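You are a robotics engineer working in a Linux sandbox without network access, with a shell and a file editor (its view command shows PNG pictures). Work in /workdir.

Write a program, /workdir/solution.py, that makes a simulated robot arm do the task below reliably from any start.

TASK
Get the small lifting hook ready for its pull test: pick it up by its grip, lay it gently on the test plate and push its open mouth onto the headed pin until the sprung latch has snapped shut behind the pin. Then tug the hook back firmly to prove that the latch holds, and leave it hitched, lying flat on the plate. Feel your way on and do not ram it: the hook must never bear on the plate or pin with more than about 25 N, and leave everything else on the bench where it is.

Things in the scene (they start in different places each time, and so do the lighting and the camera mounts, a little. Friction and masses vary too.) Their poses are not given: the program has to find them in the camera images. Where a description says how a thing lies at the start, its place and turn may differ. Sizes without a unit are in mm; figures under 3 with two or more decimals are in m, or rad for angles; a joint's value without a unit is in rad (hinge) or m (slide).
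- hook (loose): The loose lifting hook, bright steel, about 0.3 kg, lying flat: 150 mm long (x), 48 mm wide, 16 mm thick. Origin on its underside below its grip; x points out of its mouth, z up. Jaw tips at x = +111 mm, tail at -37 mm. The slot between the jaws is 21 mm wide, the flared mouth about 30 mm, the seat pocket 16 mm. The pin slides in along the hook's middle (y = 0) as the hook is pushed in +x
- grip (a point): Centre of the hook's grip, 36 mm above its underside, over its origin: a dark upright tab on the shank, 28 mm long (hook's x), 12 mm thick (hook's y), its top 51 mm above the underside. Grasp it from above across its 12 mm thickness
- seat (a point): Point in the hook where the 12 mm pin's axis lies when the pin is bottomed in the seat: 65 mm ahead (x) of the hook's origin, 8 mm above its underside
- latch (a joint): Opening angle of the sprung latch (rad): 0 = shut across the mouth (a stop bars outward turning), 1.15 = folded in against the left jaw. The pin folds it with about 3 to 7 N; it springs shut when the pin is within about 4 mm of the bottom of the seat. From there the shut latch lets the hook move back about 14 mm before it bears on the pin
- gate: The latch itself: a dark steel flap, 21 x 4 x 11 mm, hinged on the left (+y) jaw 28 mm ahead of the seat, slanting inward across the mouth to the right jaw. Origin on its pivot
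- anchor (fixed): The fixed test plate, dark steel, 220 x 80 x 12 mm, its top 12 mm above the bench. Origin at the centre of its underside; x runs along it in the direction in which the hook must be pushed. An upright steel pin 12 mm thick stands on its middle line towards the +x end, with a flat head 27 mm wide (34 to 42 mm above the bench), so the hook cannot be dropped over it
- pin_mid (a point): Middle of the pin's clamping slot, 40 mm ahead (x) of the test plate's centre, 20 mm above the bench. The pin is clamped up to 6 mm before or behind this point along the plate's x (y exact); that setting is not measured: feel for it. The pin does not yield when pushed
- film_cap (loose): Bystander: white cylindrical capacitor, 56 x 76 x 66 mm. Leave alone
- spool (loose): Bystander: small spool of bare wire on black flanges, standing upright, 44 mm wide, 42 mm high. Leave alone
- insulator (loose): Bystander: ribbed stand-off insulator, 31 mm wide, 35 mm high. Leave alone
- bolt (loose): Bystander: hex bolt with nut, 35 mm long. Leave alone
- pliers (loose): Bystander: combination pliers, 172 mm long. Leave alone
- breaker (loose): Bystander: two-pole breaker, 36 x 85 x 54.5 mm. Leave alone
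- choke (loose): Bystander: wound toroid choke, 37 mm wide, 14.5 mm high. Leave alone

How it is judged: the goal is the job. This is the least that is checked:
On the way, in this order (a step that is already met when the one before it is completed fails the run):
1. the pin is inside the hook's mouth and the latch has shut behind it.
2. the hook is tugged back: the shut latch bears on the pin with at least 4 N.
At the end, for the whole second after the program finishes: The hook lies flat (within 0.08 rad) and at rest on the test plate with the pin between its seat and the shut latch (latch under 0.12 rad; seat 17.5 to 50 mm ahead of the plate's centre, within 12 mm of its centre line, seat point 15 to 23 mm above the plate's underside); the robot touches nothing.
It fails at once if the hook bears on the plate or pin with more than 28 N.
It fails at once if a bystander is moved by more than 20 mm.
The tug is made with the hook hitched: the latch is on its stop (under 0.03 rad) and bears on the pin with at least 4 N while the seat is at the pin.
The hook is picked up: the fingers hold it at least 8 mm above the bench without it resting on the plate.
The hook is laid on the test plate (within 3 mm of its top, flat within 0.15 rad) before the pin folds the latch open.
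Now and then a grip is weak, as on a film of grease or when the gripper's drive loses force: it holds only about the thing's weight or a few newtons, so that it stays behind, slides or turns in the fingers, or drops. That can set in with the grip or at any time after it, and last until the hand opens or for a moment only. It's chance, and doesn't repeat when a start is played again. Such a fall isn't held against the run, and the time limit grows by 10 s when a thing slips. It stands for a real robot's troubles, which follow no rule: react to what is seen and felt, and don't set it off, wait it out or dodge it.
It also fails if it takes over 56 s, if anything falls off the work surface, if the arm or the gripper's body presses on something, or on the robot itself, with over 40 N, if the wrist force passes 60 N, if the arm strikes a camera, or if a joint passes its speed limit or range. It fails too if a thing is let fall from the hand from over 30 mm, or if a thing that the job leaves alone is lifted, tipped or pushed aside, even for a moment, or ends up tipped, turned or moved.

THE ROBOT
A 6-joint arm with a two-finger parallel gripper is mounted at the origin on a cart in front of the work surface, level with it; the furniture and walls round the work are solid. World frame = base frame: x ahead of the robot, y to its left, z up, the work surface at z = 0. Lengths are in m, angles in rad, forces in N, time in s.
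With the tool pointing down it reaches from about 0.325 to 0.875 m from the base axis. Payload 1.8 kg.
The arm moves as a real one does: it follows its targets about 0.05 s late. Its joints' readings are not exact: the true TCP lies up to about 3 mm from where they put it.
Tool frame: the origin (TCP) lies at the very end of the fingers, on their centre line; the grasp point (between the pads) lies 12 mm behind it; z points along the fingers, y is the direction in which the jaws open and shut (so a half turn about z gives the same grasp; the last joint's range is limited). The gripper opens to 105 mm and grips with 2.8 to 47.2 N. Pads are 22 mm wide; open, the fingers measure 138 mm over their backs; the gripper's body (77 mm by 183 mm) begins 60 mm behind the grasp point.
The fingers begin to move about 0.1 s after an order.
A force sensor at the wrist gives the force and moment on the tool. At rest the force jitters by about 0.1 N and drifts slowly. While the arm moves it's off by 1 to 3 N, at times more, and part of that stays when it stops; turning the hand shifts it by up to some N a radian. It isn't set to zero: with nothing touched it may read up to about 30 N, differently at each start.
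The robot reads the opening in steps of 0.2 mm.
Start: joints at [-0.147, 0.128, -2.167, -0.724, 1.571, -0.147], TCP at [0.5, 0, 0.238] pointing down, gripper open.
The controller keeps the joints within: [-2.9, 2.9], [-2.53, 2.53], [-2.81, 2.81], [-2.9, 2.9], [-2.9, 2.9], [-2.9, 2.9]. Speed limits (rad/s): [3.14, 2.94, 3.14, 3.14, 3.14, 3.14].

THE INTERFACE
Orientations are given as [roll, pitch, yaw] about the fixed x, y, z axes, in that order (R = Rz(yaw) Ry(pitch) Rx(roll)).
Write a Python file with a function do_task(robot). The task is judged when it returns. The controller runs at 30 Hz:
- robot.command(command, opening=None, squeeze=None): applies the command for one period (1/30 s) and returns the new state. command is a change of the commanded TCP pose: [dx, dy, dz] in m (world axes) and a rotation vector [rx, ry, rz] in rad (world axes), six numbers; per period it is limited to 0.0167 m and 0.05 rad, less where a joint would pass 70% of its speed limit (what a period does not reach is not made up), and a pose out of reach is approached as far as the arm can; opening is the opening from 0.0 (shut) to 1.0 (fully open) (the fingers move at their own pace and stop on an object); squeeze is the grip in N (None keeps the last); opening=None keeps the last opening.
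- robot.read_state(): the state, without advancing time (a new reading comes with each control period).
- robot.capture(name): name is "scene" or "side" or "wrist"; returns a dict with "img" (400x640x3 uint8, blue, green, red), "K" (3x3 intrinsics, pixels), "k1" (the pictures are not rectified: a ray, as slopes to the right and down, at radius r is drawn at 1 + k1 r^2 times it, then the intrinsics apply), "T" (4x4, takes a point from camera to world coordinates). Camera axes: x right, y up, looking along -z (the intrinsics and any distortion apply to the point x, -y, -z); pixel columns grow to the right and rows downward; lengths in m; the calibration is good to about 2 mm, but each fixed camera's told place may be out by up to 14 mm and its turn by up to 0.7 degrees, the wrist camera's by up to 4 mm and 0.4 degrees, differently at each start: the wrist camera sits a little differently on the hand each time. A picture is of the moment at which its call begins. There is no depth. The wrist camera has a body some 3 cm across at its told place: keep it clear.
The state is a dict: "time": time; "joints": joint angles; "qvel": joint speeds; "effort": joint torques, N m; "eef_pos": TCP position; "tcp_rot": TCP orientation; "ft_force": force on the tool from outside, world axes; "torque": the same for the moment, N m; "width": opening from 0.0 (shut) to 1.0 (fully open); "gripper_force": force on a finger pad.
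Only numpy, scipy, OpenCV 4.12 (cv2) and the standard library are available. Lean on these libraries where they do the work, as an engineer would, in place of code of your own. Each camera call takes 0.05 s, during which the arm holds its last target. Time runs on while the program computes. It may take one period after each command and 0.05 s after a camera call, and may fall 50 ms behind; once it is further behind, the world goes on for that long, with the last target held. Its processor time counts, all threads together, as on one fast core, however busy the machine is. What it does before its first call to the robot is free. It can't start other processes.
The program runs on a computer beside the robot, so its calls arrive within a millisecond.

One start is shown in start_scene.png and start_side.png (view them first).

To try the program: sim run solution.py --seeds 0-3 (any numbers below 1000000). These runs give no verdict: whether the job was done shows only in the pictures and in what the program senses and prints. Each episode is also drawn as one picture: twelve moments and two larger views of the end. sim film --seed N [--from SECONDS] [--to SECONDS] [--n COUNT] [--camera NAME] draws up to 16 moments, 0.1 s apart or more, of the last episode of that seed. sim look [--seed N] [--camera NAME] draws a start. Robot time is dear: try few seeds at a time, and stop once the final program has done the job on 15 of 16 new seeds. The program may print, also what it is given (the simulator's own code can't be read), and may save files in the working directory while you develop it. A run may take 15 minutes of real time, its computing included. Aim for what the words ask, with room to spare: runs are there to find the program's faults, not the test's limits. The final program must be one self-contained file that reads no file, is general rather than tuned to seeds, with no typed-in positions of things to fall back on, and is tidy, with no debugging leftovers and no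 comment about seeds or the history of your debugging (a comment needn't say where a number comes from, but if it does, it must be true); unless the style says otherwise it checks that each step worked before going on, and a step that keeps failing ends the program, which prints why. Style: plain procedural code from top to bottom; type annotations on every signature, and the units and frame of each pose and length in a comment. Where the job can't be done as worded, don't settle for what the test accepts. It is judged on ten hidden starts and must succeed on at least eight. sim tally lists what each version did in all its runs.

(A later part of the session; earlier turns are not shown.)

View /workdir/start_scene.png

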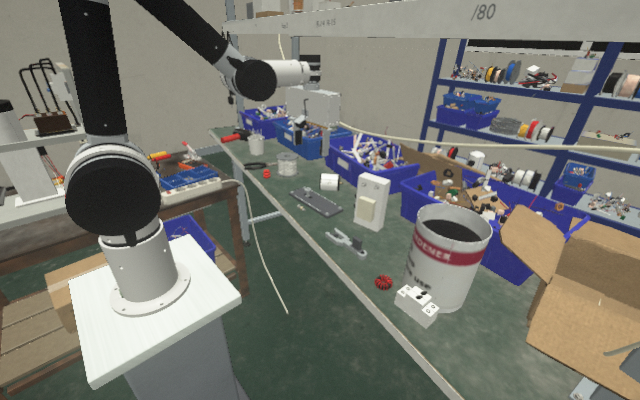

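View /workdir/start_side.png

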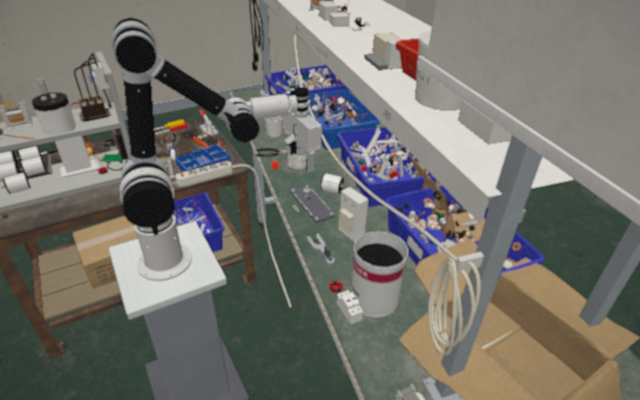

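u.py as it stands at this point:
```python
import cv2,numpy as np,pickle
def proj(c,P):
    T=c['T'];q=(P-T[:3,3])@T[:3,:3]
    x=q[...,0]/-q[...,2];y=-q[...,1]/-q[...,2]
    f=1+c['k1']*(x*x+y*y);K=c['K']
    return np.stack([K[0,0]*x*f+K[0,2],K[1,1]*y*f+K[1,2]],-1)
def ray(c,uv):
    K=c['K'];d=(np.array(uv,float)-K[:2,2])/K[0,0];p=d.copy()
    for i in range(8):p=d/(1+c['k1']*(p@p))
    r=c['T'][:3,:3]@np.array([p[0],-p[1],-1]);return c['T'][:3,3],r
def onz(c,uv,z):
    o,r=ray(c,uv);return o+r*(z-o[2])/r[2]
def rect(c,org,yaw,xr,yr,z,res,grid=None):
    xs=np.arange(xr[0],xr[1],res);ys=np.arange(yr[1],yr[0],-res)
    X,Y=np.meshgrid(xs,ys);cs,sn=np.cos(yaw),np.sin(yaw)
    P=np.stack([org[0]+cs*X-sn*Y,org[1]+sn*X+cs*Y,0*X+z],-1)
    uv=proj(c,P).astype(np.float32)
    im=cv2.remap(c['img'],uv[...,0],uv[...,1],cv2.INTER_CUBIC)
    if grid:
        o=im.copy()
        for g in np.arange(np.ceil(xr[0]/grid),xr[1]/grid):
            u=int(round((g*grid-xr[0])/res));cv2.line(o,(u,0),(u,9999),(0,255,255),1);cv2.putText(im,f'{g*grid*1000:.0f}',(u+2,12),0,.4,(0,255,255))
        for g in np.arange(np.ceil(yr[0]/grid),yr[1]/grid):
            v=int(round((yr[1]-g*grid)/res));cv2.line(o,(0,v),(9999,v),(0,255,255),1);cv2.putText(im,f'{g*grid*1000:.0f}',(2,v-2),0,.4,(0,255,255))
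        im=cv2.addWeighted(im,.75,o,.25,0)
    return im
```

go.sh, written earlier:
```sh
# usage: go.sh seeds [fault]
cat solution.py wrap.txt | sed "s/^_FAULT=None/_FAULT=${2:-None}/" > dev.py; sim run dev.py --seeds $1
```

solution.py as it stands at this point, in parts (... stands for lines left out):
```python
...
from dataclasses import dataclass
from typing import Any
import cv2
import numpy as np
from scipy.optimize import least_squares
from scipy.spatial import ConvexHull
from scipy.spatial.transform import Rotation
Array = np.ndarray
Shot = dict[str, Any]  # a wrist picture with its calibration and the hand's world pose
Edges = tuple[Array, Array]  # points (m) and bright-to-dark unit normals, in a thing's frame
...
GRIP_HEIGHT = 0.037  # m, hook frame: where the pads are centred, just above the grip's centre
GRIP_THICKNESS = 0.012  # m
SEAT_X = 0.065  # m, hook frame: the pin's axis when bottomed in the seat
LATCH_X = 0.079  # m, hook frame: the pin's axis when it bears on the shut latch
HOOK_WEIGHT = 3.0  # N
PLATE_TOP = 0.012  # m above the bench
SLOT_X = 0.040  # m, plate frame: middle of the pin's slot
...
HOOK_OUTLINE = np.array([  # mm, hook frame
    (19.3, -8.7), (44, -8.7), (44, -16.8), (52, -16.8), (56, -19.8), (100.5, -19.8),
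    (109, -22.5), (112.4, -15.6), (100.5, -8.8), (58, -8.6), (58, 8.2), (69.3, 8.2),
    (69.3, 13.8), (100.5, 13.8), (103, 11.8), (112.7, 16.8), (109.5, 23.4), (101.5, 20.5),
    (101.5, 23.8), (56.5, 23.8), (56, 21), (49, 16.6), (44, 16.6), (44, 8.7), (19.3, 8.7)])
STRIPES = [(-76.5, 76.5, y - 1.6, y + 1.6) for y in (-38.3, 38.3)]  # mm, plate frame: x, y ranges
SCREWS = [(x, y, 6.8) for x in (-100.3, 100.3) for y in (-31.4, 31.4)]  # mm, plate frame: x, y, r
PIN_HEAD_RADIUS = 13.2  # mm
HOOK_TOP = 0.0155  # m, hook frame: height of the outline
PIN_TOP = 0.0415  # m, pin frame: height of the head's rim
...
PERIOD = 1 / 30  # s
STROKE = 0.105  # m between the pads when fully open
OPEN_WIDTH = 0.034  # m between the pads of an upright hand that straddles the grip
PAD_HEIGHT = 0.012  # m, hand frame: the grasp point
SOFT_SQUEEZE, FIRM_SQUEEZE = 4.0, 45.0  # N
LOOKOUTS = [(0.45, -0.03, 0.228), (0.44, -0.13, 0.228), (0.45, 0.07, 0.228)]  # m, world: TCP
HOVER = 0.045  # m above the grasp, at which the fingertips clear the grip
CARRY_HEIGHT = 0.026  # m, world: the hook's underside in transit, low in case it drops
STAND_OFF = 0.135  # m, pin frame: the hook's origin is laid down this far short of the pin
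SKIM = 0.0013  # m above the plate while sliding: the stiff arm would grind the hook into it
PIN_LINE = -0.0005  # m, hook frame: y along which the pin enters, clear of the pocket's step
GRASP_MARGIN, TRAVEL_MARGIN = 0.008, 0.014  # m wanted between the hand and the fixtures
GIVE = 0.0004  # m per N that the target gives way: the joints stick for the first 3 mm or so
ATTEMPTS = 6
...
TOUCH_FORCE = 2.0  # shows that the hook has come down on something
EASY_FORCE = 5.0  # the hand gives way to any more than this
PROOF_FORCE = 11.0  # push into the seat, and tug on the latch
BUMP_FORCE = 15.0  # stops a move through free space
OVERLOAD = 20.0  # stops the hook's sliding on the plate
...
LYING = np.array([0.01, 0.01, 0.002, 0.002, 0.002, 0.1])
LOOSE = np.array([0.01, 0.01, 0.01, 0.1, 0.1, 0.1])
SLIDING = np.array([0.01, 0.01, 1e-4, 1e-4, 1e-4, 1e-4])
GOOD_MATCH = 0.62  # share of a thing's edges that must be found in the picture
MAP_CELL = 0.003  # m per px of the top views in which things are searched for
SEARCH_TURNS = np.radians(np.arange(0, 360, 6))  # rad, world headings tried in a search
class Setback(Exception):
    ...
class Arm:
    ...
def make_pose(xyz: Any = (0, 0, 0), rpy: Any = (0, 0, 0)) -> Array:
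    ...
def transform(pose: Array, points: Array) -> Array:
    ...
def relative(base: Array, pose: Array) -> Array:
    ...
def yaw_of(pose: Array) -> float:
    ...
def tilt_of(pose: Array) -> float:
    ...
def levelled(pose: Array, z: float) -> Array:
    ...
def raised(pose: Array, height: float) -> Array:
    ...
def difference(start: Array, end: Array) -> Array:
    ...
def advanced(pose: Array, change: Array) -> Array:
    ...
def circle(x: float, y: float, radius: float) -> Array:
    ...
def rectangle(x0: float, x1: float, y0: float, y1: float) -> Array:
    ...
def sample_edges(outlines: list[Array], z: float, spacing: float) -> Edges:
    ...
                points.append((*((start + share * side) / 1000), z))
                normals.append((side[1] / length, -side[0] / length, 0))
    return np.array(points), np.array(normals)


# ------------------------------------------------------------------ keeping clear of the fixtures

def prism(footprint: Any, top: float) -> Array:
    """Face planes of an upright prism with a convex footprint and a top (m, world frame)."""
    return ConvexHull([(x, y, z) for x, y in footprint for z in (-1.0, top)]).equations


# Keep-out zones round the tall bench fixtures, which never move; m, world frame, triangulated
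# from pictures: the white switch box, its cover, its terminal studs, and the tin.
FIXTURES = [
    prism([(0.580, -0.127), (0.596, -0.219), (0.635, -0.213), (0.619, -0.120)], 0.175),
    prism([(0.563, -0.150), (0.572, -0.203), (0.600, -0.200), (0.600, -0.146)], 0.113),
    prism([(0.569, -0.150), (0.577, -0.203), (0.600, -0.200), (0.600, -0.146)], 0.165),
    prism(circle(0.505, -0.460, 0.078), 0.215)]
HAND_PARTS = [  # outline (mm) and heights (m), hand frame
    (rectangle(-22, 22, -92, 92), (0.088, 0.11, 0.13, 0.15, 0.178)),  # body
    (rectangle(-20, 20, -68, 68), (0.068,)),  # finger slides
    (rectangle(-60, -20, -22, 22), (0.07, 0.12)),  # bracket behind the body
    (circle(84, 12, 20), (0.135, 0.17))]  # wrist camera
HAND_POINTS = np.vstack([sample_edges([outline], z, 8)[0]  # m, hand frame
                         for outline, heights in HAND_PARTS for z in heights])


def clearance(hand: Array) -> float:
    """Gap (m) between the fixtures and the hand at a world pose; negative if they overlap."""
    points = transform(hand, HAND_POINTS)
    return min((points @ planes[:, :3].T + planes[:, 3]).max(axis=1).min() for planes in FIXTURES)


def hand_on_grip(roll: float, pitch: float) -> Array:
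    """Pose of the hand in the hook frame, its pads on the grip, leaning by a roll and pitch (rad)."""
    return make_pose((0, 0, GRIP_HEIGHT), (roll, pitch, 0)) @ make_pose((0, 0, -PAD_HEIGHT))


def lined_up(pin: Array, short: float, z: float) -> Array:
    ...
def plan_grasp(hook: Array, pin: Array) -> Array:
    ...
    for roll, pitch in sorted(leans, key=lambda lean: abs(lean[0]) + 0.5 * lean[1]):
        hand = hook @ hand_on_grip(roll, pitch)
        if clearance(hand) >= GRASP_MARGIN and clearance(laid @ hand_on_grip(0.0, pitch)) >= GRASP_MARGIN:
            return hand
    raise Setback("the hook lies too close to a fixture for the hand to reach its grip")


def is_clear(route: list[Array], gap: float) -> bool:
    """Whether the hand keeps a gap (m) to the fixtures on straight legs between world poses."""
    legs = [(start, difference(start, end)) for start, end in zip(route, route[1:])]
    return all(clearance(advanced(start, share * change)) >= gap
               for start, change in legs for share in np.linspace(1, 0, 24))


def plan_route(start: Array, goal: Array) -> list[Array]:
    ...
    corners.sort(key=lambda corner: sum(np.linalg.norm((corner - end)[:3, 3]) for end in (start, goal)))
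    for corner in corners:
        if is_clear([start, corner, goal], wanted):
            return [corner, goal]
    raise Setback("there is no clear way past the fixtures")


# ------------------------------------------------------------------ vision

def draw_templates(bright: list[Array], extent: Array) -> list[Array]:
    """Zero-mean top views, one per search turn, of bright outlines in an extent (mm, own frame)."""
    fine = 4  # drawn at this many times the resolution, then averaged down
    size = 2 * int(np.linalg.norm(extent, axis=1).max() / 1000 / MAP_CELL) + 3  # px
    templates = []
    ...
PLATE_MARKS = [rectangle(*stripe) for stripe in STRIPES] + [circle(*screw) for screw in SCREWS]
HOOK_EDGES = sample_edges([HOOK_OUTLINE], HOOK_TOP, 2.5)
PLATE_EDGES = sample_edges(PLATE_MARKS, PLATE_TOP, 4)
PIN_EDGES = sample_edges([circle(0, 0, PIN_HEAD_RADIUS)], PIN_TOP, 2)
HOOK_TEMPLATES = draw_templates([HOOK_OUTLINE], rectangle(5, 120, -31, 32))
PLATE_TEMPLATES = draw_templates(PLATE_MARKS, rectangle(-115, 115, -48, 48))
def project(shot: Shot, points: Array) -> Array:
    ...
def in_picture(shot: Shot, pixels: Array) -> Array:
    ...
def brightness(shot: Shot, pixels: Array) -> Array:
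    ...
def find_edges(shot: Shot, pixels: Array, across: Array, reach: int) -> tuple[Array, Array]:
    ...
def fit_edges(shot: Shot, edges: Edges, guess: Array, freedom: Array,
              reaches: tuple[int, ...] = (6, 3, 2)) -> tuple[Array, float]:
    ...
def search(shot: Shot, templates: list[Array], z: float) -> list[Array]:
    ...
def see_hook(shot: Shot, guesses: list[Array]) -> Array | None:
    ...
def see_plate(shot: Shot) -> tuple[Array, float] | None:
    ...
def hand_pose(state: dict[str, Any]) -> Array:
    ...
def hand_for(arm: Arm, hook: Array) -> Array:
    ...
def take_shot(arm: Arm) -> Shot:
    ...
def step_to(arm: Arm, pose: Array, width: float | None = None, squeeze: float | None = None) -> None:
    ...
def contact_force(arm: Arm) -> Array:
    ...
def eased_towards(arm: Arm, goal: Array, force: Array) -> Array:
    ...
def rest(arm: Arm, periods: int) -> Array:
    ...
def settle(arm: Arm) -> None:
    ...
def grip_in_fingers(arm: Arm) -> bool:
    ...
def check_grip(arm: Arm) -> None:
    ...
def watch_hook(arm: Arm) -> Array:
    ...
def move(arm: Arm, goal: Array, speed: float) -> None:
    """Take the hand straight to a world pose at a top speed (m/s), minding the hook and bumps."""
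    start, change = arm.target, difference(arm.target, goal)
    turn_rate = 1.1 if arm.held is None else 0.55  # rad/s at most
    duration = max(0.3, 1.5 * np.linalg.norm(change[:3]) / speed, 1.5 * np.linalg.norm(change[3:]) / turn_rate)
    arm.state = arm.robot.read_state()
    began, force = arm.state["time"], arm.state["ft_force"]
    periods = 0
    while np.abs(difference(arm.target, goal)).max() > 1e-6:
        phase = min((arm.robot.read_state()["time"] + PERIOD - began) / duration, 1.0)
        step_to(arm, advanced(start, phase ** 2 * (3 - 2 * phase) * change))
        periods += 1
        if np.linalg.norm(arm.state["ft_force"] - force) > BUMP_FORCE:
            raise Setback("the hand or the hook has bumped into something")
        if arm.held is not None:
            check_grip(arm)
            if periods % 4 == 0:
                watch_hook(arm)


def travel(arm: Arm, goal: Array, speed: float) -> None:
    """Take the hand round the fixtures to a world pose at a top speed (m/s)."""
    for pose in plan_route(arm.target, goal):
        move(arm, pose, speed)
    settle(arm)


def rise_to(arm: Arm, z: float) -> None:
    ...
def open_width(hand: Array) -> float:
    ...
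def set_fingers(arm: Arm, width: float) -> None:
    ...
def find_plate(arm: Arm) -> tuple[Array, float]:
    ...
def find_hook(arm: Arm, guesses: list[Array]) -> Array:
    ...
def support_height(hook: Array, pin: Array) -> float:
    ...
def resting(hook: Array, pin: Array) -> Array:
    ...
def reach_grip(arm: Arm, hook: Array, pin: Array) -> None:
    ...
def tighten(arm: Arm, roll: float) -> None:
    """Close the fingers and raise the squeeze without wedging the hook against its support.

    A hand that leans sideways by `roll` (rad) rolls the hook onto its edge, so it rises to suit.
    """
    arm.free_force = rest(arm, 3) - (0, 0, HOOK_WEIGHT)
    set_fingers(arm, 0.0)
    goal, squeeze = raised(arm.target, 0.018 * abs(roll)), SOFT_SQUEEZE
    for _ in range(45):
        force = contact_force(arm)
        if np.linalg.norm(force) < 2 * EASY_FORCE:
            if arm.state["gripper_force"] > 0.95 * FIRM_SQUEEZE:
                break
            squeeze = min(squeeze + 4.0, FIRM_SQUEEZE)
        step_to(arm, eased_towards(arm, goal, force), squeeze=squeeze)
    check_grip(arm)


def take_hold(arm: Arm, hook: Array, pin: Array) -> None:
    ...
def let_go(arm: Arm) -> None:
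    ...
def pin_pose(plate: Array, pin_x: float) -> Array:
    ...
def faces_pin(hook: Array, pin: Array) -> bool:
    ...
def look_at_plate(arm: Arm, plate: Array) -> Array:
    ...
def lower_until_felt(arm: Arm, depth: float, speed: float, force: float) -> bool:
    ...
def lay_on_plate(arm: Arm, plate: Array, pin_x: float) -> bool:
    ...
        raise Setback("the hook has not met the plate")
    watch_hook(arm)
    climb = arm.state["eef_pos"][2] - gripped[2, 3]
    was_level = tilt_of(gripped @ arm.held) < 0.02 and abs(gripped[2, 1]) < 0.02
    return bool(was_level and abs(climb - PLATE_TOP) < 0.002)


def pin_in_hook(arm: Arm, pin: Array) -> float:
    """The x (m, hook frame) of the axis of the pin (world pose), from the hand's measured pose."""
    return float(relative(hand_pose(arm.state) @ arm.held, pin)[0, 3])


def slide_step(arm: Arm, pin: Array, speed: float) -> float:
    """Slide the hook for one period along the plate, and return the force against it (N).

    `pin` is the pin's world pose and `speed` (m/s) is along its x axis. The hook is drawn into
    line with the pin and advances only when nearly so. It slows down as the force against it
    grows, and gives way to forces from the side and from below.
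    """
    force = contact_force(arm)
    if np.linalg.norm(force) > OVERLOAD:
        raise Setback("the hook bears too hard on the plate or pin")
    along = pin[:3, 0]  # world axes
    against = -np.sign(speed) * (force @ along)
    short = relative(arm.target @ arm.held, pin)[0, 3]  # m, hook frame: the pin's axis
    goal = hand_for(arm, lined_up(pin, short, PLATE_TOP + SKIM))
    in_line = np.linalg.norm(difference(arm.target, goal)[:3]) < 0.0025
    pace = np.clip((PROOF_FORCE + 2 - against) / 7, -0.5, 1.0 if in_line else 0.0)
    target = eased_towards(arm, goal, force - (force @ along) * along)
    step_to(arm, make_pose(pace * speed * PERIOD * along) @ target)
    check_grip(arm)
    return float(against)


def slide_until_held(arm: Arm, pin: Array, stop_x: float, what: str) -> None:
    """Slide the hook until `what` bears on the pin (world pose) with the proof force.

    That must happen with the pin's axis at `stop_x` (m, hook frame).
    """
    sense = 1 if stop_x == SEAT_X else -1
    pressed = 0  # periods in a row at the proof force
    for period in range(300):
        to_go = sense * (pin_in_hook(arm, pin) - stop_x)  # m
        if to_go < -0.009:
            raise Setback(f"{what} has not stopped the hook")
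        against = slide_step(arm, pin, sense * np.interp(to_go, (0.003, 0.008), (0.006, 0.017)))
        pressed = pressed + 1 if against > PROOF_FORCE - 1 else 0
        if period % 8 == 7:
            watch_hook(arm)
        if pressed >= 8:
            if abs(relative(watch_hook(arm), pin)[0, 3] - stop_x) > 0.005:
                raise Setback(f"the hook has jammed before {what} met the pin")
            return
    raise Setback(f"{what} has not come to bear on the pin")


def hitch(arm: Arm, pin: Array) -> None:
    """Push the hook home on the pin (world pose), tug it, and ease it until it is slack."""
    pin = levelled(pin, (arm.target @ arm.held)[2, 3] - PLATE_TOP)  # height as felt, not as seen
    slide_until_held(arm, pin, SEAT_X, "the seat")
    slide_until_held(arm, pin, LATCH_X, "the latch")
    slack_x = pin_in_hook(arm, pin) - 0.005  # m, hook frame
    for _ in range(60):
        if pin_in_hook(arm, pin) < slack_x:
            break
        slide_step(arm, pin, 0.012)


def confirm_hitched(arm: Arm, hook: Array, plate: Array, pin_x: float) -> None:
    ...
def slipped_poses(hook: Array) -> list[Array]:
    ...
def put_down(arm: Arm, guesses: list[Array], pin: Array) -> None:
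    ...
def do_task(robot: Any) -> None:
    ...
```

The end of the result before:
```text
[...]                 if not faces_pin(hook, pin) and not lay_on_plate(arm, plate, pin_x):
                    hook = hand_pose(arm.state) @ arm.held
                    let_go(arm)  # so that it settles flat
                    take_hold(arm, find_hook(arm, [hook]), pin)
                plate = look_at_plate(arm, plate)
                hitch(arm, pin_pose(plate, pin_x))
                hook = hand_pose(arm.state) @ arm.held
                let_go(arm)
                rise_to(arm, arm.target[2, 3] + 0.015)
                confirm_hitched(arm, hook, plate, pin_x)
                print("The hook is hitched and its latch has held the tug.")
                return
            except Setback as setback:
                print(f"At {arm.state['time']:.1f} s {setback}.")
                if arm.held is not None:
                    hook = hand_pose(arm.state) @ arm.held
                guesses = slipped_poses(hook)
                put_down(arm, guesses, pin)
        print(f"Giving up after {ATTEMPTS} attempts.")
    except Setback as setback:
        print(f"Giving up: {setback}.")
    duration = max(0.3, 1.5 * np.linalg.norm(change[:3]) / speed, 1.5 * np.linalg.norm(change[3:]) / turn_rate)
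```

```bash
cd /workdir; python3 - <<'E'
s=open('solution.py').read()
def rep(a,b,n=1):
    global s
    assert s.count(a)>=1,a
    s=s.replace(a,b)
def cut(a,b,new):
    global s
    i=s.index(a);j=s.index(b,i);s=s[:i]+new+s[j:]
cut("def clearance(","def hand_on_grip",'''def clearance(hand: Array, body: Array = HAND_POINTS) -> float:
    """Gap (m) between the fixtures and a body (points in m, hand frame) at a world hand pose."""
    points = transform(hand, body)
    return min((points @ planes[:, :3].T + planes[:, 3]).max(axis=1).min() for planes in FIXTURES)


''')
cut("def is_clear","# ------------------------------------------------------------------ vision",'''def is_clear(route: list[Array], body: Array, gap: float) -> bool:
    """Whether a body (m, hand frame) keeps a gap (m) on straight legs between world hand poses."""
    legs = [(start, difference(start, end)) for start, end in zip(route, route[1:])]
    return all(clearance(advanced(start, share * change), body) >= gap
               for start, change in legs for share in np.linspace(1, 0, 24))


def plan_route(start: Array, goal: Array, bodies: list[Array]) -> list[Array]:
    """World hand poses that lead to the goal: straight, or round the shortest clear corner.

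    Each of `bodies` (points in m, hand frame) keeps its distance from the fixtures.
    """
    change = difference(start, goal)
    corners = [advanced(start, share * change - (back, 0, 0, 0, 0, 0))  # `back` in m, world -x
               for share in np.arange(0.2, 1.1, 0.2) for back in np.arange(0.01, 0.15, 0.01)]
    corners.sort(key=lambda corner: sum(np.linalg.norm((corner - end)[:3, 3]) for end in (start, goal)))
    gaps = [min(TRAVEL_MARGIN, clearance(start, body) - 0.002, clearance(goal, body) - 0.002)
            for body in bodies]
    for via in [[]] + [[corner] for corner in corners]:
        if all(is_clear([start, *via, goal], body, gap) for body, gap in zip(bodies, gaps)):
            return [*via, goal]
    raise Setback("there is no clear way past the fixtures")


''')
rep('''    for pose in plan_route(arm.target, goal):''','''    carried = [] if arm.held is None else [transform(arm.held, HOOK_EDGES[0])]  # m, hand frame
    for pose in plan_route(arm.target, goal, [HAND_POINTS] + carried):''')
rep('''    duration = max(0.3, 1.5 * np.linalg.norm(change[:3]) / speed, 1.5 * np.linalg.norm(change[3:]) / turn_rate)
''','''    duration = 1.5 * max(0.2, np.linalg.norm(change[:3]) / speed, np.linalg.norm(change[3:]) / turn_rate)
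''')
rep('''        if np.linalg.norm(force) < 2 * EASY_FORCE:
            if arm.state["gripper_force"] > 0.95 * FIRM_SQUEEZE:
                break
            squeeze = min(squeeze + 4.0, FIRM_SQUEEZE)
        step_to(arm, eased_towards(arm, goal, force), squeeze=squeeze)
''','''        if np.linalg.norm(force) < 2 * EASY_FORCE:
            squeeze += 4.0
        step_to(arm, eased_towards(arm, goal, force), squeeze=min(squeeze, FIRM_SQUEEZE))
        if squeeze > FIRM_SQUEEZE + 12:  # three periods more, by which the fingers lag
            break
''')
rep('''def pin_in_hook(arm: Arm, pin: Array) -> float:
    """The x (m, hook frame) of the axis of the pin (world pose), from the hand's measured pose."""
    return float(relative(hand_pose(arm.state) @ arm.held, pin)[0, 3])''','''def pin_in_hook(arm: Arm, hand: Array, pin: Array) -> float:
    """The x (m) of the pin's axis in the gripped hook's frame; `hand` and `pin` are world poses."""
    return float(relative(hand @ arm.held, pin)[0, 3])''')
rep('''    short = relative(arm.target @ arm.held, pin)[0, 3]  # m, hook frame: the pin's axis
    goal = hand_for(arm, lined_up(pin, short, PLATE_TOP + SKIM))''','''    goal = hand_for(arm, lined_up(pin, pin_in_hook(arm, arm.target, pin), PLATE_TOP + SKIM))''')
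rep('''        to_go = sense * (pin_in_hook(arm, pin) - stop_x)  # m
        if to_go < -0.009:
            raise Setback(f"{what} has not stopped the hook")
        against = slide_step(arm, pin, sense * np.interp(to_go, (0.003, 0.008), (0.006, 0.017)))''','''        if sense * (pin_in_hook(arm, hand_pose(arm.state), pin) - stop_x) < -0.009:
            raise Setback(f"{what} has not stopped the hook")
        to_go = sense * (pin_in_hook(arm, arm.target, pin) - stop_x)  # m
        against = slide_step(arm, pin, sense * np.interp(to_go, (0.001, 0.006), (0.006, 0.017)))''')
rep("pin_in_hook(arm, pin)","pin_in_hook(arm, hand_pose(arm.state), pin)")
open('solution.py','w').write(s)
E
cat > t4.py <<'E'
from solution import *
rng=np.random.default_rng(0);n=0;out=[]
box=[FIXTURES[0]]
while n<300:
    h=make_pose((rng.uniform(.43,.51),rng.uniform(-.33,-.135),0),(0,0,np.radians(rng.uniform(27,100))))
    if clearance(h,HOOK_EDGES[0])<.005:continue
    pin=make_pose((rng.uniform(.51,.59),rng.uniform(.02,.2),0),(0,0,np.radians(rng.uniform(78,96))))@make_pose((rng.uniform(.034,.046),0,0));n+=1
    tag=(h[:2,3]*1000).round().tolist(),round(np.degrees(yaw_of(h))),(pin[:2,3]*1000).round().tolist()
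    try:
        st='grasp';g=plan_grasp(h,pin);e=Rotation.from_matrix(relative(h,g)[:3,:3]).as_euler('xyz');held=np.linalg.inv(hand_on_grip(0,e[1]))
        st='hover';plan_route(make_pose(LOOKOUTS[0]),raised(g,HOVER),[HAND_POINTS])
        st='carry';r=plan_route(raised(g,.026),lined_up(pin,STAND_OFF,.026)@np.linalg.inv(held),[HAND_POINTS,transform(held,HOOK_EDGES[0])])
        com=transform(r[0]@held,np.array([.035,0,0]));out.append((np.degrees(e[0]),np.degrees(e[1]),1000*(com[0]-.44-.175*com[1])))
        if out[-1][2]<15:print('edge',tag,out[-1])
    except Setback as x:print(st,tag)
o=np.array(out);print(len(o),np.percentile(o,[0,5,25,50,75,100],axis=0).round())
E
OMP_NUM_THREADS=1 python3 t4.py; python3 - <<'E'
from u import *
p=pickle.load(open('d/p0.pkl','rb'));sc=p[0][1];w=p[2][1]
im=sc['img'].astype(int)
for u,v in((20,103),(160,125),(320,152),(480,183),(620,211)):
    o,r=ray(w,(u,v));P=o+np.outer(np.linspace(.02,.14,61),r);uv=proj(sc,P)
    print(u,[(np.round(q,3).tolist(),a.round().tolist()) for q,a in zip(P[10:45:8],uv[10:45:8])])
cv2.imwrite('m.png',cv2.resize(sc['img'][60:160,260:460],None,fx=6,fy=6))
E
```

View /workdir/m.png

```text
edge ([479.0, -255.0], 100, [589.0, 186.0]) (np.float64(0.0), np.float64(0.0), np.float64(6.176763124824191))
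edge ([504.0, -322.0], 80, [559.0, 59.0]) (np.float64(6.66476996025641e-17), np.float64(15.000000000000009), np.float64(5.60004953528024))
carry ([498.0, -302.0], 57, [581.0, 67.0])
edge ([506.0, -305.0], 90, [518.0, 128.0]) (np.float64(0.0), np.float64(0.0), np.float64(13.542545251800487))
edge ([484.0, -268.0], 79, [545.0, 146.0]) (np.float64(0.0), np.float64(0.0), np.float64(7.007546121429254))
edge ([494.0, -236.0], 86, [556.0, 173.0]) (np.float64(0.0), np.float64(0.0), np.float64(5.1915998426711045))
edge ([496.0, -216.0], 62, [539.0, 73.0]) (np.float64(0.0), np.float64(0.0), np.float64(-18.652524338931958))
edge ([509.0, -278.0], 88, [520.0, 168.0]) (np.float64(0.0), np.float64(0.0), np.float64(-11.377716027567688))
carry ([505.0, -244.0], 83, [555.0, 94.0])
edge ([487.0, -285.0], 37, [573.0, 176.0]) (np.float64(0.0), np.float64(0.0), np.float64(-22.113023326395883))
edge ([485.0, -261.0], 94, [567.0, 103.0]) (np.float64(0.0), np.float64(0.0), np.float64(-26.335045500447464))
edge ([508.0, -248.0], 99, [542.0, 90.0]) (np.float64(-7.999999999999998), np.float64(0.0), np.float64(-34.61268009273649))
edge ([490.0, -233.0], 89, [509.0, 178.0]) (np.float64(0.0), np.float64(0.0), np.float64(-29.74444946912199))
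carry ([491.0, -283.0], 29, [559.0, 138.0])
edge ([497.0, -254.0], 86, [534.0, 186.0]) (np.float64(0.0), np.float64(0.0), np.float64(13.088078746945966))
carry ([491.0, -314.0], 35, [580.0, 124.0])
edge ([507.0, -228.0], 81, [554.0, 203.0]) (np.float64(-9.999999999999998), np.float64(0.0), np.float64(-11.305378481150298))
edge ([456.0, -236.0], 35, [562.0, 80.0]) (np.float64(0.0), np.float64(0.0), np.float64(14.024938253933515))
edge ([450.0, -318.0], 71, [520.0, 68.0]) (np.float64(0.0), np.float64(0.0), np.float64(6.06527685960849))
edge ([495.0, -263.0], 77, [587.0, 180.0]) (np.float64(0.0), np.float64(0.0), np.float64(7.531903214231465))
edge ([478.0, -311.0], 91, [594.0, 70.0]) (np.float64(-4.4117643369362674e-18), np.float64(10.000000000000002), np.float64(0.8752589793829986))
edge ([494.0, -267.0], 94, [523.0, 110.0]) (np.float64(0.0), np.float64(0.0), np.float64(-2.4663319171274214))
carry ([463.0, -261.0], 30, [596.0, 69.0])
edge ([496.0, -224.0], 75, [539.0, 88.0]) (np.float64(0.0), np.float64(0.0), np.float64(-20.42067197798321))
edge ([491.0, -262.0], 69, [582.0, 84.0]) (np.float64(0.0), np.float64(0.0), np.float64(11.470604329109031))
edge ([502.0, -281.0], 100, [516.0, 83.0]) (np.float64(0.0), np.float64(0.0), np.float64(-11.589521268337288))
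carry ([508.0, -278.0], 75, [568.0, 86.0])
edge ([491.0, -285.0], 90, [507.0, 96.0]) (np.float64(0.0), np.float64(0.0), np.float64(13.993054599986142))
edge ([484.0, -212.0], 60, [550.0, 118.0]) (np.float64(0.0), np.float64(0.0), np.float64(14.109329962320324))
edge ([463.0, -279.0], 32, [592.0, 167.0]) (np.float64(0.0), np.float64(0.0), np.float64(1.876106405788943))
edge ([472.0, -310.0], 90, [573.0, 82.0]) (np.float64(0.0), np.float64(0.0), np.float64(10.78696313072063))
edge ([491.0, -237.0], 92, [534.0, 145.0]) (np.float64(0.0), np.float64(0.0), np.float64(-17.615475341856808))
edge ([432.0, -301.0], 86, [563.0, 62.0]) (np.float64(5.729217227015725e-17), np.float64(15.000000000000009), np.float64(13.702078960501703))
edge ([486.0, -224.0], 80, [518.0, 91.0]) (np.float64(0.0), np.float64(0.0), np.float64(2.384122462999145))
edge ([507.0, -327.0], 66, [542.0, 105.0]) (np.float64(-2.6445195656668395e-16), np.float64(15.000000000000009), np.float64(-2.1480300742109244))
edge ([475.0, -305.0], 31, [584.0, 84.0]) (np.float64(-8.000000000000002), np.float64(10.000000000000002), np.float64(-13.534344098110163))
edge ([475.0, -294.0], 49, [587.0, 152.0]) (np.float64(0.0), np.float64(0.0), np.float64(-6.4775359263510355))
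edge ([508.0, -241.0], 89, [522.0, 230.0]) (np.float64(-9.999999999999996), np.float64(0.0), np.float64(-8.575245519510998))
294 [[-28.   0. -35.]
 [-16.   0.  -0.]
 [ -0.   0.  29.]
 [  0.   0.  38.]
 [  0.   0.  48.]
 [  0.  20.  99.]]
20 [([0.583, 0.051, 0.349], [309.0, 109.0]), ([0.583, 0.067, 0.332], [306.0, 114.0]), ([0.583, 0.083, 0.316], [303.0, 119.0]), ([0.583, 0.099, 0.299], [300.0, 123.0]), ([0.583, 0.115, 0.282], [298.0, 128.0])]
160 [([0.58, 0.032, 0.35], [312.0, 110.0]), ([0.579, 0.04, 0.334], [310.0, 115.0]), ([0.578, 0.048, 0.317], [309.0, 120.0]), ([0.576, 0.057, 0.301], [307.0, 125.0]), ([0.575, 0.065, 0.285], [305.0, 130.0])]
320 [([0.577, 0.011, 0.351], [316.0, 110.0]), ([0.574, 0.011, 0.335], [316.0, 116.0]), ([0.571, 0.011, 0.319], [315.0, 121.0]), ([0.569, 0.011, 0.303], [315.0, 126.0]), ([0.566, 0.011, 0.287], [315.0, 132.0])]
480 [([0.573, -0.01, 0.352], [320.0, 111.0]), ([0.569, -0.018, 0.337], [321.0, 116.0]), ([0.565, -0.027, 0.322], [322.0, 122.0]), ([0.561, -0.035, 0.306], [323.0, 128.0]), ([0.556, -0.044, 0.291], [324.0, 134.0])]
620 [([0.569, -0.029, 0.354], [323.0, 111.0]), ([0.564, -0.045, 0.339], [326.0, 117.0]), ([0.558, -0.061, 0.324], [329.0, 123.0]), ([0.553, -0.078, 0.308], [332.0, 130.0]), ([0.547, -0.094, 0.293], [334.0, 136.0])]
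```

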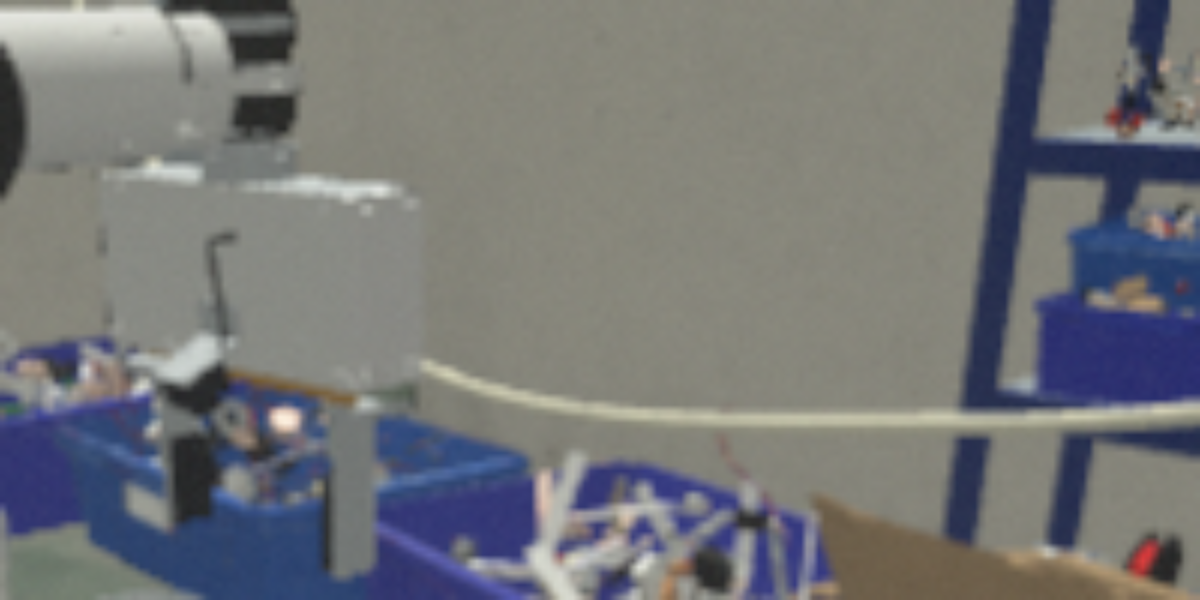

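```bash
cd /workdir; python3 - <<'E'
s=open('solution.py').read()
def cut(a,b,new):
    global s
    i=s.index(a);j=s.index(b,i);s=s[:i]+new+s[j:]
cut("def plan_route","# ------------------------------------------------------------------ vision",'''def corners_between(start: Array, goal: Array) -> list[Array]:
    """World hand poses on the robot's side of the line between two others, least detour first.

    They stay close to the start's x, because the robot's side is also the bench's edge.
    """
    change = difference(start, goal)
    corners = [advanced(start, share * change - (back, 0, 0, 0, 0, 0))  # `back` in m, world -x
               for share in np.arange(0.2, 1.1, 0.2) for back in np.arange(0.01, 0.15, 0.01)]
    return sorted((corner for corner in corners if corner[0, 3] > start[0, 3] - 0.025),
                  key=lambda corner: sum(np.linalg.norm((corner - end)[:3, 3]) for end in (start, goal)))


def plan_route(start: Array, goal: Array, bodies: list[Array]) -> list[Array]:
    """World hand poses that lead to the goal, if need be after backing off and round a corner.

    Each of `bodies` (points in m, hand frame) keeps its distance from the fixtures.
    """
    gaps = [min(TRAVEL_MARGIN, clearance(start, body) - 0.002, clearance(goal, body) - 0.002)
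            for body in bodies]
    turn = difference(start, goal)[3:]
    back_offs = [[advanced(start, np.r_[-back, 0, 0, share * turn])]  # `back` in m, world -x
                 for back in (0.015, 0.03, 0.045, 0.06, 0.08) for share in (0.4, 0.0)]
    for back_off in [[]] + back_offs:
        first = (back_off or [start])[0]
        if not all(is_clear([start, first], body, gap) for body, gap in zip(bodies, gaps)):
            continue
        for via in [[]] + [[corner] for corner in corners_between(first, goal)]:
            if all(is_clear([first, *via, goal], body, gap) for body, gap in zip(bodies, gaps)):
                return [*back_off, *via, goal]
    raise Setback("there is no clear way past the fixtures")


''')
open('solution.py','w').write(s)
t=open('t4.py').read()
t=t.replace("com=transform(r[0]@held,np.array([.035,0,0]));out.append((np.degrees(e[0]),np.degrees(e[1]),1000*(com[0]-.44-.175*com[1])))","C=[transform(q@held,np.array([.035,0,0])) for q in r];out.append((np.degrees(e[0]),np.degrees(e[1]),min(1000*(com[0]-.44-.175*com[1]) for com in C),len(r),(time.process_time()-t0)*1000))").replace("    try:","    t0=time.process_time()\n    try:").replace("rng=","import time\nrng=",1).replace("out[-1])","round(out[-1][2]))")
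open('t4.py','w').write(t)
E
OMP_NUM_THREADS=1 python3 t4.py; python3 - <<'E'
from u import *
import glob
from solution import hand_pose,transform,HAND_POINTS,sample_edges,circle
p=pickle.load(open('d/p0.pkl','rb'));sc=p[0][1]
C=[]
for u,v in((331,121),(345,126.5),(360,129),(393,130),(425,129.5),(458,128)):
    o,r=ray(sc,(u,v));n=np.array([1,-.19,0]);t=(.574-.0019-o@n)/(r@n);C.append(o+t*r)
C=np.array([(.583,.051,.35),(.574,.011,.338)]+C);print(C.round(3))
C=np.vstack([np.linspace(a,b,20) for a,b in zip(C,C[1:])])
W=np.vstack([sample_edges([circle(0,0,r)],z,8)[0] for z in(.2,.22,.24,.26,.274) for r in (28,14)])
from scipy.spatial import cKDTree
T=cKDTree(C)
for f in sorted(glob.glob('d/r*.pkl')):
    L=pickle.load(open(f,'rb'))[0];H=[hand_pose({'eef_pos':r[4:7],'tcp_rot':r[7:10]}) for r in L[::2]]
    a=[T.query(transform(h,HAND_POINTS))[0].min() for h in H];b=[T.query(transform(h,W))[0].min() for h in H]
    print(f,'hand %.0f at %.1f  wrist %.0f at %.1f'%(min(a)*1000,L[::2][np.argmin(a),0],min(b)*1000,L[::2][np.argmin(b),0]))
E
```

```text
edge ([485.0, -261.0], 94, [567.0, 103.0]) 11
carry ([491.0, -283.0], 29, [559.0, 138.0])
edge ([456.0, -236.0], 35, [562.0, 80.0]) 14
edge ([450.0, -318.0], 71, [520.0, 68.0]) 6
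edge ([491.0, -262.0], 69, [582.0, 84.0]) 15
edge ([432.0, -301.0], 86, [563.0, 62.0]) 14
299 [[-2.800e+01  0.000e+00  6.000e+00  1.000e+00  7.200e+01]
 [-1.600e+01  0.000e+00  2.000e+01  2.000e+00  1.090e+02]
 [-0.000e+00  0.000e+00  3.100e+01  2.000e+00  2.070e+02]
 [ 0.000e+00  0.000e+00  3.900e+01  2.000e+00  2.870e+02]
 [ 0.000e+00  0.000e+00  4.800e+01  3.000e+00  4.240e+02]
 [ 0.000e+00  2.000e+01  9.900e+01  3.000e+00  1.551e+03]]
[[ 0.583  0.051  0.35 ]
 [ 0.574  0.011  0.338]
 [ 0.559 -0.07   0.331]
 [ 0.547 -0.135  0.327]
 [ 0.535 -0.196  0.33 ]
 [ 0.514 -0.305  0.348]
 [ 0.499 -0.387  0.363]
 [ 0.486 -0.454  0.378]]
d/r176775.pkl hand 7 at 2.0  wrist 14 at 8.6
d/r179499.pkl hand 18 at 2.1  wrist 14 at 15.7
d/r180930.pkl hand 2 at 2.1  wrist 3 at 14.7
d/r182700.pkl hand 18 at 1.9  wrist 9 at 8.9
d/r183949.pkl hand 2 at 2.4  wrist 3 at 8.2
d/r185267.pkl hand 15 at 1.8  wrist 43 at 10.7
d/r187332.pkl hand 2 at 2.5  wrist 3 at 8.3
d/r188986.pkl hand 2 at 2.5  wrist 20 at 12.6
d/r189601.pkl hand 13 at 1.7  wrist 46 at 5.8
d/r191741.pkl hand 13 at 1.7  wrist 15 at 11.0
d/r193733.pkl hand 10 at 2.2  wrist 31 at 6.2
d/r196599.pkl hand 18 at 1.8  wrist 34 at 9.0
d/r198562.pkl hand 4 at 2.0  wrist 6 at 12.9
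d/r202219.pkl hand 18 at 1.8  wrist 36 at 8.7
d/r204466.pkl hand 5 at 2.2  wrist 4 at 8.9
```

```bash
cd /workdir; python3 - <<'E'
s=open('solution.py').read()
def rep(a,b):
    global s
    assert a in s,a
    s=s.replace(a,b)
rep('''def prism(footprint: Any, top: float) -> Array:
    """Face planes of an upright prism with a convex footprint and a top (m, world frame)."""
    return ConvexHull([(x, y, z) for x, y in footprint for z in (-1.0, top)]).equations''','''def prism(footprint: Any, top: float, bottom: float = -1.0) -> Array:
    """Face planes of an upright prism with a convex footprint, top and bottom (m, world frame)."""
    return ConvexHull([(x, y, z) for x, y in footprint for z in (bottom, top)]).equations''')
rep('''# Keep-out zones round the tall bench fixtures, which never move; m, world frame, triangulated
# from pictures: the white switch box, its cover, its terminal studs, and the tin.''','''# Keep-out zones round the bench's fixtures, which are the same at every start; m, world frame,
# measured from pictures: the white switch box, its cover, its studs, the tin, the hanging cable.''')
rep("0.078), 0.215)]","0.078), 0.215),\n    prism([(0.578, 0.050), (0.509, -0.305), (0.519, -0.305), (0.588, 0.050)], 0.352, 0.322)]")
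open('solution.py','w').write(s)
E
OMP_NUM_THREADS=1 python3 t4.py; rm -f d/r*.pkl; sh go.sh 100-103
```

```text
edge ([485.0, -261.0], 94, [567.0, 103.0]) 11
carry ([491.0, -283.0], 29, [559.0, 138.0])
edge ([456.0, -236.0], 35, [562.0, 80.0]) 14
edge ([450.0, -318.0], 71, [520.0, 68.0]) 6
edge ([491.0, -262.0], 69, [582.0, 84.0]) 15
edge ([432.0, -301.0], 86, [563.0, 62.0]) 14
299 [[-2.800e+01  0.000e+00  6.000e+00  1.000e+00  8.900e+01]
 [-1.600e+01  0.000e+00  2.000e+01  2.000e+00  1.270e+02]
 [-0.000e+00  0.000e+00  3.100e+01  2.000e+00  2.590e+02]
 [ 0.000e+00  0.000e+00  3.900e+01  2.000e+00  3.790e+02]
 [ 0.000e+00  0.000e+00  4.800e+01  3.000e+00  6.230e+02]
 [ 0.000e+00  2.000e+01  9.900e+01  3.000e+00  1.687e+03]]
seed 100: ran (24.57 s, 0.43 s of it while the program computed)
  peaks (forces smoothed over 0.04 s; joint_speed as a share of its limit): {'wrist_N': 12.48, 'joint_speed': 0.49}
  printed:
    held [ -0.2  -0.  -24.4] [-0.1  0.1 -0. ] hand [ 0.   0.  69.5] hook [ 489.8 -266.1    0.5] cam [ 0.  -0.1  0.7]
    flat True
    the seat pin in hook [64.3  0.7] F [-12.4   1.8   2.5]
    the latch pin in hook [79.3 -0.6] F [ 9.9 -3.3  0. ]
    The hook is hitched and its latch has held the tug.
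    find_plate:0.0-1.2 find_hook:1.2-1.3 take_hold:1.3-5.3 lay_on_plate:5.3-12.3 slide_until_held:12.3-18.8 slide_until_held:18.8-21.4 hitch:12.3-22.4 find_hook:23.1-23.2 confirm_hitched:23.1-23.2
    max slide force 13.0, horiz 12.7, plate 12.0 z rise 0.0..2.4 carry maxF 5.1 watch min match 0.71 max px 1.4 turn 0.018 clear 11 d/r214827.pkl
seed 101: ran (24.44 s, 0.34 s of it while the program computed)
  peaks (forces smoothed over 0.04 s; joint_speed as a share of its limit): {'wrist_N': 13.55, 'joint_speed': 0.46}
  printed:
    held [ -0.3  -0.  -24.5] [0.  0.1 0.5] hand [ 0.   0.  65.8] hook [ 484.4 -206.    -0.7] cam [ 0.   0.6 -0. ]
    flat True
    the seat pin in hook [64.   0.2] F [-12.9  -0.    3. ]
    the latch pin in hook [79.  -0.2] F [12.8 -3.4  0.1]
    The hook is hitched and its latch has held the tug.
    find_plate:0.0-1.2 find_hook:1.2-1.3 take_hold:1.3-5.3 lay_on_plate:5.3-11.4 slide_until_held:11.5-18.3 slide_until_held:18.3-21.3 hitch:11.5-22.2 find_hook:22.9-23.0 confirm_hitched:22.9-23.1
    max slide force 13.7, horiz 13.4, plate 4.3 z rise 0.0..2.2 carry maxF 5.6 watch min match 0.75 max px 1.6 turn 0.021 clear 9 d/r214507.pkl
seed 102: ran (22.68 s, 0.3 s of it while the program computed)
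  peaks (forces smoothed over 0.04 s; joint_speed as a share of its limit): {'wrist_N': 13.39, 'joint_speed': 0.44}
  printed:
    held [ -0.5   0.  -24.1] [0.  0.1 0.1] hand [ 0.  0. 65.] hook [ 463.5 -165.9   -4.3] cam [ 0.  -0.3  5.1]
    flat True
    the seat pin in hook [65.1  0.3] F [-13.1   1.7   4. ]
    the latch pin in hook [80.2 -0. ] F [11.6 -3.7 -1. ]
    The hook is hitched and its latch has held the tug.
    find_plate:0.0-1.1 find_hook:1.1-1.2 take_hold:1.2-5.2 lay_on_plate:5.2-10.2 slide_until_held:10.3-16.8 slide_until_held:16.8-19.5 hitch:10.3-20.5 find_hook:21.2-21.3 confirm_hitched:21.2-21.3
    max slide force 14.1, horiz 13.6, plate 11.0 z rise -0.0..2.3 carry maxF 5.7 watch min match 0.78 max px 1.4 turn 0.016 clear 11 d/r214321.pkl
seed 103: ran (22.93 s, 0.32 s of it while the program computed)
  peaks (forces smoothed over 0.04 s; joint_speed as a share of its limit): {'wrist_N': 12.42, 'joint_speed': 0.46}
  printed:
    held [ -0.2   0.  -24.1] [0.  0.1 0.1] hand [ 0.   0.  64.2] hook [ 430.2 -190.7   -1.8] cam [0.  1.9 1.7]
    flat True
    the seat pin in hook [64.2  0.5] F [-10.6   2.    2.3]
    the latch pin in hook [79.5 -0.1] F [11.5 -3.4 -1.7]
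    The hook is hitched and its latch has held the tug.
    find_plate:0.0-1.1 find_hook:1.1-1.3 take_hold:1.3-5.3 lay_on_plate:5.3-10.8 slide_until_held:10.9-17.2 slide_until_held:17.2-19.8 hitch:10.9-20.7 find_hook:21.4-21.5 confirm_hitched:21.4-21.6
    max slide force 12.2, horiz 12.2, plate 9.0 z rise -0.0..2.6 carry maxF 5.4 watch min match 0.76 max px 1.4 turn 0.021 clear 11 d/r214368.pkl
seed 100 drawn, picture: /workdir/pics/film_42_100.png
seed 101 drawn, picture: /workdir/pics/film_42_101.png
seed 102 drawn, picture: /workdir/pics/film_42_102.png
seed 103 drawn, picture: /workdir/pics/film_42_103.png
4 run
```

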